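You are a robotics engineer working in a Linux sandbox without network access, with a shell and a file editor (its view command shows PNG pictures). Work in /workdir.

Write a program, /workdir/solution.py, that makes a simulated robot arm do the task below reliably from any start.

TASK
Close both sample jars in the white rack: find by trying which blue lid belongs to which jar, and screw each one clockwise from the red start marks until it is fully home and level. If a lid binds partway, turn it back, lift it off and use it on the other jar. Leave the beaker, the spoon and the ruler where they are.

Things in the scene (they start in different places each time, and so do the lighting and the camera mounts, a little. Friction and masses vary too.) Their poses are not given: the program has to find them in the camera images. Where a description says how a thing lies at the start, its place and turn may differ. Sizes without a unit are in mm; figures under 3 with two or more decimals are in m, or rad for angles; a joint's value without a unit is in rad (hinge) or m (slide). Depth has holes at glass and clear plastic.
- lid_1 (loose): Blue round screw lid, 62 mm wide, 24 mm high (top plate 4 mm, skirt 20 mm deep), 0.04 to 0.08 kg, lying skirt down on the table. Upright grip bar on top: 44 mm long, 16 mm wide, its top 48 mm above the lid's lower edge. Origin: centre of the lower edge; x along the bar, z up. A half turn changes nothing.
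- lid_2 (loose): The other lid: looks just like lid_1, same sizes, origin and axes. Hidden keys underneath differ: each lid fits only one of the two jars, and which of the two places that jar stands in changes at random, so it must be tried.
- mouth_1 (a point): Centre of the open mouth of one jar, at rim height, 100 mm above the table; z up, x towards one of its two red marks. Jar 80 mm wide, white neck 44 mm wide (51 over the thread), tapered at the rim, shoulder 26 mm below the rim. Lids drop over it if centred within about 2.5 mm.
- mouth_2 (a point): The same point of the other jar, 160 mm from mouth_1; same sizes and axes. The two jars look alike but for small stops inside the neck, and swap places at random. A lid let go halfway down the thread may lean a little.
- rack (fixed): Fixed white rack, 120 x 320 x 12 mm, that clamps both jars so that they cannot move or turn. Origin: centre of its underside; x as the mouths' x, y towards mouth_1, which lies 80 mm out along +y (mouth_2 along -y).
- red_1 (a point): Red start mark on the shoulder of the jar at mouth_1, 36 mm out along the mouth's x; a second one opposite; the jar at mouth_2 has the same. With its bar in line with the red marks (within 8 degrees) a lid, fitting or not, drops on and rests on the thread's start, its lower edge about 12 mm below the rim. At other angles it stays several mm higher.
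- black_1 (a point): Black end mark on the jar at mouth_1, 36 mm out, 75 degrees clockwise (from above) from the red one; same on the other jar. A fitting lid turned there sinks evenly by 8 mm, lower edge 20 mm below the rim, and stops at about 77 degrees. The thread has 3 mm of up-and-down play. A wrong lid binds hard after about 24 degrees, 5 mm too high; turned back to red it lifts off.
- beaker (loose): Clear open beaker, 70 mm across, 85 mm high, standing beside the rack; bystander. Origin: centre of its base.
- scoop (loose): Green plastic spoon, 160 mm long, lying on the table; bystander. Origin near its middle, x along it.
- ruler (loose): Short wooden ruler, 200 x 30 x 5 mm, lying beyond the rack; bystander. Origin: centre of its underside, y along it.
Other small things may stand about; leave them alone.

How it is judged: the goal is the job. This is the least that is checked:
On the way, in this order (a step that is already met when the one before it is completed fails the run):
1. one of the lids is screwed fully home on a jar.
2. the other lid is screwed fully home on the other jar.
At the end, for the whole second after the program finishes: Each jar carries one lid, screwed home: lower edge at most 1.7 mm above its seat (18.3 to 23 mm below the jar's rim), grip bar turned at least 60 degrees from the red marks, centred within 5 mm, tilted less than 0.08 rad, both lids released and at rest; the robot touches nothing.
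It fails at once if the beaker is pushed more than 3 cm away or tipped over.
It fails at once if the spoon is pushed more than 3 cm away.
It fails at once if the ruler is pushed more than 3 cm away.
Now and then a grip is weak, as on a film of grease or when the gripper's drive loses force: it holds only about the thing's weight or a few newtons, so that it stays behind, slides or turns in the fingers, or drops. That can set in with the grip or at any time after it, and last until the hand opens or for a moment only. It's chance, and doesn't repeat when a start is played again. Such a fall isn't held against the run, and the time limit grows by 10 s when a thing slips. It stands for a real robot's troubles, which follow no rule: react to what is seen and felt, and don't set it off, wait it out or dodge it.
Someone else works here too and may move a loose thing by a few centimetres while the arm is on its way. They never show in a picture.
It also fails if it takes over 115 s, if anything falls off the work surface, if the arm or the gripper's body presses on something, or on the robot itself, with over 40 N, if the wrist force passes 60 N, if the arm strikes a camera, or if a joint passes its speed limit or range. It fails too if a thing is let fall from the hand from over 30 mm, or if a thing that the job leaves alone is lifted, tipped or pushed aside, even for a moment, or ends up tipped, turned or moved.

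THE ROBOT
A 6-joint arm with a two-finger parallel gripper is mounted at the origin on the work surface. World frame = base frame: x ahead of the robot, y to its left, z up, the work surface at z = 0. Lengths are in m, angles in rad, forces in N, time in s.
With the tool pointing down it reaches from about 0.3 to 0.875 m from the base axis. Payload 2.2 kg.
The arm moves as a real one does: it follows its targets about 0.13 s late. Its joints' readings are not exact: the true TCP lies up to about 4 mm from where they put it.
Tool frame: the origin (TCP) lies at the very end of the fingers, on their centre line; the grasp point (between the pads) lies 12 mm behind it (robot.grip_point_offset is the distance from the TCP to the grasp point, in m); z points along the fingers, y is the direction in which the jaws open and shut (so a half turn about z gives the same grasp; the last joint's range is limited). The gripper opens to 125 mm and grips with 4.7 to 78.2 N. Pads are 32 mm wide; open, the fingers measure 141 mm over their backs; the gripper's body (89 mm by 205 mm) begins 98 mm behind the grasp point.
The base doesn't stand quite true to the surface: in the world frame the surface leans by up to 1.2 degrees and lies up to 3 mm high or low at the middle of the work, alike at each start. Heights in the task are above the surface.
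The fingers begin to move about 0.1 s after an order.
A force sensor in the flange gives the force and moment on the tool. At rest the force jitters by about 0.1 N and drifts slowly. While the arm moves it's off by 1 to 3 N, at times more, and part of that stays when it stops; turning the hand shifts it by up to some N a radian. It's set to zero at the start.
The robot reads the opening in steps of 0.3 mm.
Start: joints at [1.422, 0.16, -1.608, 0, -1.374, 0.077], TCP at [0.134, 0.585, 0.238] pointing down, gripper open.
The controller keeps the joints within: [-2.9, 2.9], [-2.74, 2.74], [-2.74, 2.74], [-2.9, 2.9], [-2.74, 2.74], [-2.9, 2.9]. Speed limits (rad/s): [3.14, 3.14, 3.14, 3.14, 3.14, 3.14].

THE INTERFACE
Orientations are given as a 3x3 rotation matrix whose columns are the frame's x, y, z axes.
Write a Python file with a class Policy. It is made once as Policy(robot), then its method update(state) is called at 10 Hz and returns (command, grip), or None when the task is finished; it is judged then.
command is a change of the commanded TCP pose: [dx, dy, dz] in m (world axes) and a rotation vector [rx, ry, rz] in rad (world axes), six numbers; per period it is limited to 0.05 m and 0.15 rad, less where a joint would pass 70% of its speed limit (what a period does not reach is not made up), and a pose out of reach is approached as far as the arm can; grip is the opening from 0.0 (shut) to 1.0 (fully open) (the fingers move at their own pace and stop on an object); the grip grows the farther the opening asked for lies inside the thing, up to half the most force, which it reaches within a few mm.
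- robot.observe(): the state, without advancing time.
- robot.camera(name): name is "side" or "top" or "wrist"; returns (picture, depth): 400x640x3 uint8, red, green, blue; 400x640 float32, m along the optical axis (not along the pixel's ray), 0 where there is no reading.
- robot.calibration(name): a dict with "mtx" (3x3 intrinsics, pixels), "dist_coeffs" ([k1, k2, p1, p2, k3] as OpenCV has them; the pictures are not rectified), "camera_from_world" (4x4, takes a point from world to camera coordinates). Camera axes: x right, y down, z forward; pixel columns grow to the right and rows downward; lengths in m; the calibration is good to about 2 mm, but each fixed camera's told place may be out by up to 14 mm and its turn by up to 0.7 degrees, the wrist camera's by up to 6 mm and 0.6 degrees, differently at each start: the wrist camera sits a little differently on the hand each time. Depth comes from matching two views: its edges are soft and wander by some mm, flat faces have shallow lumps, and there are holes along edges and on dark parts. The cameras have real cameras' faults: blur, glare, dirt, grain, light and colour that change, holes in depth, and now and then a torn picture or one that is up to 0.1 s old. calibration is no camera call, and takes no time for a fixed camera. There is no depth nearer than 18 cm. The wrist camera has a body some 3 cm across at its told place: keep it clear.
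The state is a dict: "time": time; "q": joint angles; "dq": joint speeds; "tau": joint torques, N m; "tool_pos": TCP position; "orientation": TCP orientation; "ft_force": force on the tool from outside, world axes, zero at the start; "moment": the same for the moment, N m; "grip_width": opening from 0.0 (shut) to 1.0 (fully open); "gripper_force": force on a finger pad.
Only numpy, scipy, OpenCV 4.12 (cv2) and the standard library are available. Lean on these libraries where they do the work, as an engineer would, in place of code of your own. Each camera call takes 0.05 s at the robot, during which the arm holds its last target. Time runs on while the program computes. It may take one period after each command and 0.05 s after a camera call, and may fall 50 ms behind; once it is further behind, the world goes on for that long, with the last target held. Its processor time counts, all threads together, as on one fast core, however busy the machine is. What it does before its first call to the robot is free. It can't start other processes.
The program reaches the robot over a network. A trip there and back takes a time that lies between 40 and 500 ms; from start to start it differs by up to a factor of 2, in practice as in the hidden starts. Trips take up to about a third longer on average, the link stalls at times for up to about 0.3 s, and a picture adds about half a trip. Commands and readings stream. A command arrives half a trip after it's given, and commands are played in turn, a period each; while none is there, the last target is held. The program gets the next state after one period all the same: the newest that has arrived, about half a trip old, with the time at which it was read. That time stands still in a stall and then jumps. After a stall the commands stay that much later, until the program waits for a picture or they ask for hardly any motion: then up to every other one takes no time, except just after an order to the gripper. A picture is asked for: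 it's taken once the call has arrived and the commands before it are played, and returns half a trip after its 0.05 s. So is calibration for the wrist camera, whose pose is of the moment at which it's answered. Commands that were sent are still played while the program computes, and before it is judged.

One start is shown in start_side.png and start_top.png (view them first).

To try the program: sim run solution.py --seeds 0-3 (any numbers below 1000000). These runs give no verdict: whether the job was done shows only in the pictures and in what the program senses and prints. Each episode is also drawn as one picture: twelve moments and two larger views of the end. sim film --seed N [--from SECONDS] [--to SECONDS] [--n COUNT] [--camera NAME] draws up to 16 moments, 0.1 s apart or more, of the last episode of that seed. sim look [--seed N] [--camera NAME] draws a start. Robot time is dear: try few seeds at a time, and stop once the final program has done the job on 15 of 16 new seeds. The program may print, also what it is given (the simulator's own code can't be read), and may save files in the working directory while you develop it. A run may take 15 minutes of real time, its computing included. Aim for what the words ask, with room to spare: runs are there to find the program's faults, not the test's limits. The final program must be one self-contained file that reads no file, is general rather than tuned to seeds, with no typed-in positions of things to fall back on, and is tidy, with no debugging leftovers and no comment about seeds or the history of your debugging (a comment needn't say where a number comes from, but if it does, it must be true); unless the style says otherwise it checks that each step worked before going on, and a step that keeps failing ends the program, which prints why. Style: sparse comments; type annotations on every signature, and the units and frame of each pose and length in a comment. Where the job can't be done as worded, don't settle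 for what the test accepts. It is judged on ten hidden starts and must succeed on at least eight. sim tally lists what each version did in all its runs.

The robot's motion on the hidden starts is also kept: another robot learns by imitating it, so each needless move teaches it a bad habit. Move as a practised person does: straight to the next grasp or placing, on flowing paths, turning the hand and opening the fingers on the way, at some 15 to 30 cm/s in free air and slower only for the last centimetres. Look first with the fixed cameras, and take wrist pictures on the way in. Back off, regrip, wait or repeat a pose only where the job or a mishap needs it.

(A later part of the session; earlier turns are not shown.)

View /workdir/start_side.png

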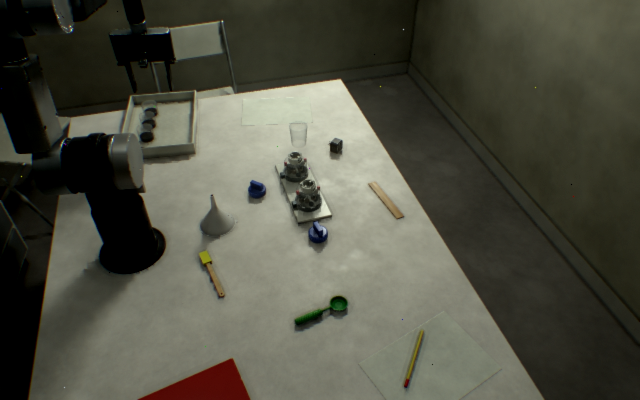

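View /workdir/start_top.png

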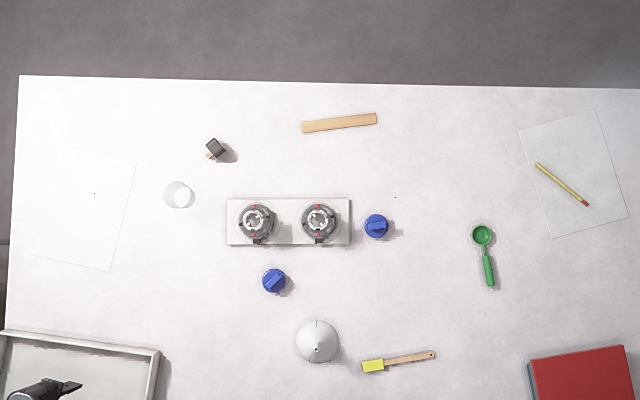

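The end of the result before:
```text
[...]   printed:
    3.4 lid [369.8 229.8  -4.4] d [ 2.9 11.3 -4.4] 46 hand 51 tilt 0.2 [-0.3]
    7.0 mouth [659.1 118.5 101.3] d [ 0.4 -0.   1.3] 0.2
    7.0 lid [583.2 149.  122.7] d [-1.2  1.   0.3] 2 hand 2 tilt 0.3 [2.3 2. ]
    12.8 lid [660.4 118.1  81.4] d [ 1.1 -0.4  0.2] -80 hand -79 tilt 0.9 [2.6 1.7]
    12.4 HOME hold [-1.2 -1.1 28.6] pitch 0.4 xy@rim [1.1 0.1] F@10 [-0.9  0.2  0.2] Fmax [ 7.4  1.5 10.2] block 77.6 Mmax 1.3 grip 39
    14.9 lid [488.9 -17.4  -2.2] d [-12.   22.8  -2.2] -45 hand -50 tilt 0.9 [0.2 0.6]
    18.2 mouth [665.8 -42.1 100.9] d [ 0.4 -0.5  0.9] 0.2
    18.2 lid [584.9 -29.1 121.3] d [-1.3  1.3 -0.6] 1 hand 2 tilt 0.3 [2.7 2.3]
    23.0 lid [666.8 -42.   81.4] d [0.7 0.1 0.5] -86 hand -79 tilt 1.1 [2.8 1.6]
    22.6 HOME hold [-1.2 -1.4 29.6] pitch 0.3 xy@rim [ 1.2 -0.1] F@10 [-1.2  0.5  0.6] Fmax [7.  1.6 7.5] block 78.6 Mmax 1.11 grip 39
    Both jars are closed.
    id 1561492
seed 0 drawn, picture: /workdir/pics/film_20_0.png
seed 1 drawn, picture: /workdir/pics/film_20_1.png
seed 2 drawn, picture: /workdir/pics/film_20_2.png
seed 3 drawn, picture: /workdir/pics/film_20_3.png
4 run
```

View /workdir/pics/film_20_2.png

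```bash
cd /workdir; cat > pl.py <<'E'
import pickle,sys,numpy as np,cv2
np.set_printoptions(suppress=True,precision=2,linewidth=200)
ids=sys.argv[1:];rows=[]
for i in ids:
    rec,logs=pickle.load(open(f'logs/{i}.pkl','rb'));R=np.array(rec)
    I=np.full((420,1800,3),255,np.uint8);n=len(R);t=R[:,0]/R[-1,0]*1350
    v=np.r_[0,np.linalg.norm(np.diff(R[:,1:4],axis=0),axis=1)*10];w=np.r_[0,np.abs(np.diff(np.unwrap(R[:,4])))*10]
    for y,c in ((v*1000,(0,0,255)),(w*200,(255,0,0)),(R[:,3]*1500,(0,150,0)),(R[:,12]*2,(0,0,0))):
        cv2.polylines(I,[np.c_[t,400-y].astype(np.int32)],False,c)
    for s in range(0,int(R[-1,0]),2): cv2.putText(I,str(s),(int(s/R[-1,0]*1350),415),0,.4,(0,0,0))
    cv2.polylines(I,[np.c_[1620-R[:,2]*420,420-R[:,1]*550].astype(np.int32)],False,(0,0,0))
    rows.append(I)
cv2.imwrite('a.png',np.vstack(rows))
print(np.array(pickle.load(open(f'logs/{ids[0]}.pkl','rb'))[1][1]))
E
python3 pl.py 1522347 1535329 1549287 1561492
```

View /workdir/a.png

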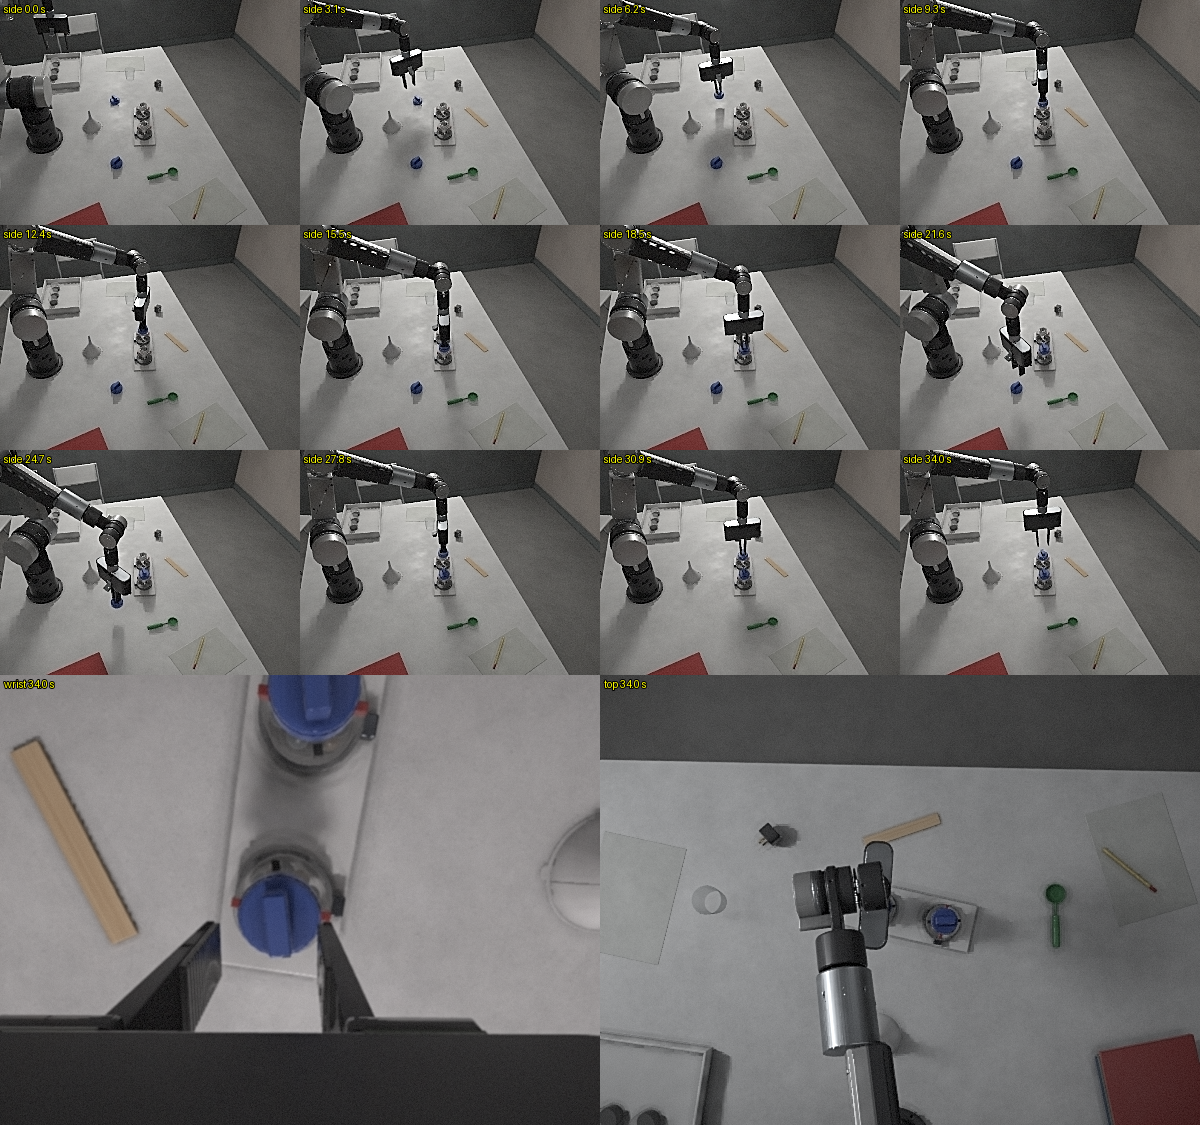

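```text
[[ 12.33 -43.28  67.18  22.14   0.31 -43.43  70.17  21.65   0.26  -0.27  -0.65   0.97  -0.    15.79  38.96]
 [ 12.89 -38.63  60.06  24.35   0.29 -43.74  70.07  21.36   0.26   0.34  -0.06   0.09  -0.01  15.79  38.96]
 [ 12.98 -30.7   47.86  26.16   0.25 -43.81  69.99  21.29   0.26   0.41  -0.19   0.26  -0.    15.79  38.96]
 [ 13.06 -19.55  30.67  25.83   0.15 -44.02  69.9   21.27   0.23   0.46   0.41   0.11   0.    15.79  38.96]
 [ 13.17  -9.12  14.49  22.18   0.06 -43.89  67.66  21.32   0.26  -0.56  -0.49   0.18   0.01  15.79  38.96]
 [ 13.29  -2.55   4.17  16.08   0.02 -41.11  62.77  22.7    0.16  -1.05  -0.04  -0.75   0.    15.79  38.96]
 [ 13.39  -0.1    0.18   8.91   0.   -33.35  53.28  25.36   0.12  -0.69   0.33   0.4    0.01  15.79  38.96]
 [ 13.46   0.     0.     3.     0.   -26.77  43.9   26.21   0.1   -0.88   0.86   0.78   0.01  15.79  38.96]
 [ 13.59   0.     0.     1.3    0.   -13.54  21.51  23.91   0.13   0.14  -0.59  -0.11   0.01  15.79  38.96]
 [ 13.68   0.     0.    -0.4    0.    -5.97   9.16  19.26   0.18   0.21  -0.73   0.56   0.01  15.79  38.96]
 [ 13.79   0.     0.    -2.1    0.    -1.25   1.3   11.79   0.16  -0.83  -1.62   0.21   0.01  15.79  38.96]
 [ 13.89   0.     0.    -3.8    0.     1.48   0.2    6.61   0.06  -0.03  -0.04   0.3    0.01  15.79  38.96]
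 [ 13.99   0.     0.    -5.5    0.     0.84   0.3    2.86  -0.01  -1.13  -0.33   0.54   0.01  15.79  38.96]
 [ 14.09   0.     0.    -7.     0.     1.21   0.41   1.14  -0.03  -0.75  -0.37   0.35   0.01  15.79  38.96]
 [ 14.18   0.     0.    -7.2    0.     1.35   0.35  -0.2   -0.02  -0.52  -0.39   0.68   0.    15.79  38.96]
 [ 14.29   0.     0.    -8.9    0.     1.05   0.32  -2.52  -0.02  -0.47  -0.35   0.17   0.01  15.79  38.96]
 [ 14.35   0.     0.   -10.6    0.     1.     0.28  -3.6   -0.02  -0.15  -0.49   0.13  -0.    15.79  38.96]
 [ 14.49   0.    -0.   -12.     0.     0.84   0.24  -6.07  -0.02  -0.03  -0.57   0.25   0.    15.79  38.96]
 [ 14.58   0.    -0.   -12.18   1.72   0.6    0.14  -6.97  -0.02  -0.58  -0.7   -0.34   0.    15.79  38.96]
 [ 14.67   0.     0.   -12.55   5.16   0.96   0.24  -7.5   -0.02  -0.51  -0.47   0.56   0.01  15.79  38.96]
 [ 14.79  -0.    -0.   -13.1   10.32   0.85   0.17  -9.67  -0.01  -0.24  -0.68   0.12   0.    15.79  38.96]
 [ 14.88   0.     0.   -13.65  15.47   0.83   0.16 -11.12   0.02   0.02  -1.03  -0.12   0.    15.79  38.96]
 [ 14.98   0.     0.   -14.21  20.63   0.87   0.18 -11.69   1.1   -0.88  -0.44   0.95   0.03  15.79  38.96]
 [ 15.08   0.     0.   -14.76  25.79   0.87   0.26 -11.93   3.68  -1.5   -0.45   1.96   0.02  15.79  38.96]
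 [ 15.17  -0.    -0.   -15.33  30.94   0.86   0.46 -12.19   7.09  -2.05  -1.03   2.87   0.01  15.79  38.96]
 [ 15.27  -0.     0.   -15.9   36.1    1.03   0.57 -12.63  11.95  -1.22  -1.82   2.68   0.    15.79  38.96]
 [ 15.38  -0.     0.   -16.49  41.25   1.51   0.57 -13.22  17.9   -0.91  -3.34   2.16  -0.02  15.79  38.96]
 [ 15.47   0.     0.   -17.1   46.41   1.56   0.57 -13.69  22.61  -1.06  -3.28   2.58  -0.01  15.79  38.96]
 [ 15.59  -0.    -0.   -17.72  51.57   1.63   0.48 -14.31  28.63  -0.42  -3.76   2.43  -0.02  15.79  38.96]
 [ 15.68  -0.    -0.   -18.38  56.72   1.68   0.44 -14.81  33.36  -0.25  -3.47   2.31  -0.02  15.79  38.96]
 [ 15.79  -0.    -0.   -19.    61.42   1.69   0.42 -15.41  38.95  -1.28  -3.88   2.07  -0.02  15.79  38.96]
 [ 15.88   0.     0.   -19.54  65.26   1.76   0.34 -15.88  43.25  -1.65  -4.44   2.64  -0.03  15.79  38.96]
 [ 15.97   0.     0.   -19.98  68.37   1.79   0.3  -16.42  47.97  -1.8   -4.89   2.37  -0.03  15.79  38.96]
 [ 16.06  -0.    -0.   -20.34  70.73   1.85   0.35 -16.93  52.69  -2.06  -5.61   2.94  -0.03  15.79  38.96]
 [ 16.19  -0.    -0.   -20.6   72.45   2.25   0.29 -17.58  59.18  -1.76  -6.61   3.2   -0.05  15.79  38.96]
 [ 16.27   0.     0.   -20.87  74.17   2.31   0.21 -17.96  62.37  -2.69  -7.05   3.72  -0.03  15.79  38.96]
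 [ 16.38  -0.    -0.   -21.    75.89   2.29   0.17 -18.5   66.53  -3.73  -7.22   3.58  -0.03  15.79  38.96]
 [ 16.48  -0.    -0.   -21.    77.6    2.39   0.15 -18.78  69.08  -3.18  -6.39   4.18  -0.03  15.79  38.96]
 [ 16.58  -0.    -0.   -21.    79.32   2.52   0.1  -19.02  71.39  -4.04  -7.37   4.36  -0.03  15.79  38.96]
 [ 16.68  -0.    -0.   -21.    81.     2.43  -0.04 -19.22  73.18  -5.23  -7.99   5.34   0.01  15.79  38.96]
 [ 16.79  -0.02  -0.01 -21.    81.     2.05  -0.31 -19.25  74.99  -6.04  -8.7    6.51   0.11  15.79  38.96]
 [ 16.89  -0.05  -0.02 -20.95  81.     1.68  -0.51 -19.25  76.64  -6.62  -9.24   9.64   0.21  15.79  38.96]
 [ 16.97  -0.13  -0.05 -20.9   81.     1.29  -0.71 -19.25  77.88  -9.1   -9.88   9.87   0.3   15.79  38.97]
 [ 17.09  -0.13  -0.05 -20.9   81.     1.19  -0.82 -19.27  79.54  -8.92  -8.69  10.9    0.81  16.07  39.14]
 [ 17.19  -0.13  -0.05 -20.9   81.     1.22  -0.81 -19.28  80.13  -9.02  -8.79   9.81   0.93  16.07  39.23]
 [ 17.25  -0.13  -0.05 -20.9   81.     1.24  -0.8  -19.26  80.25  -9.57  -9.     9.63   0.93  16.07  39.24]]
```

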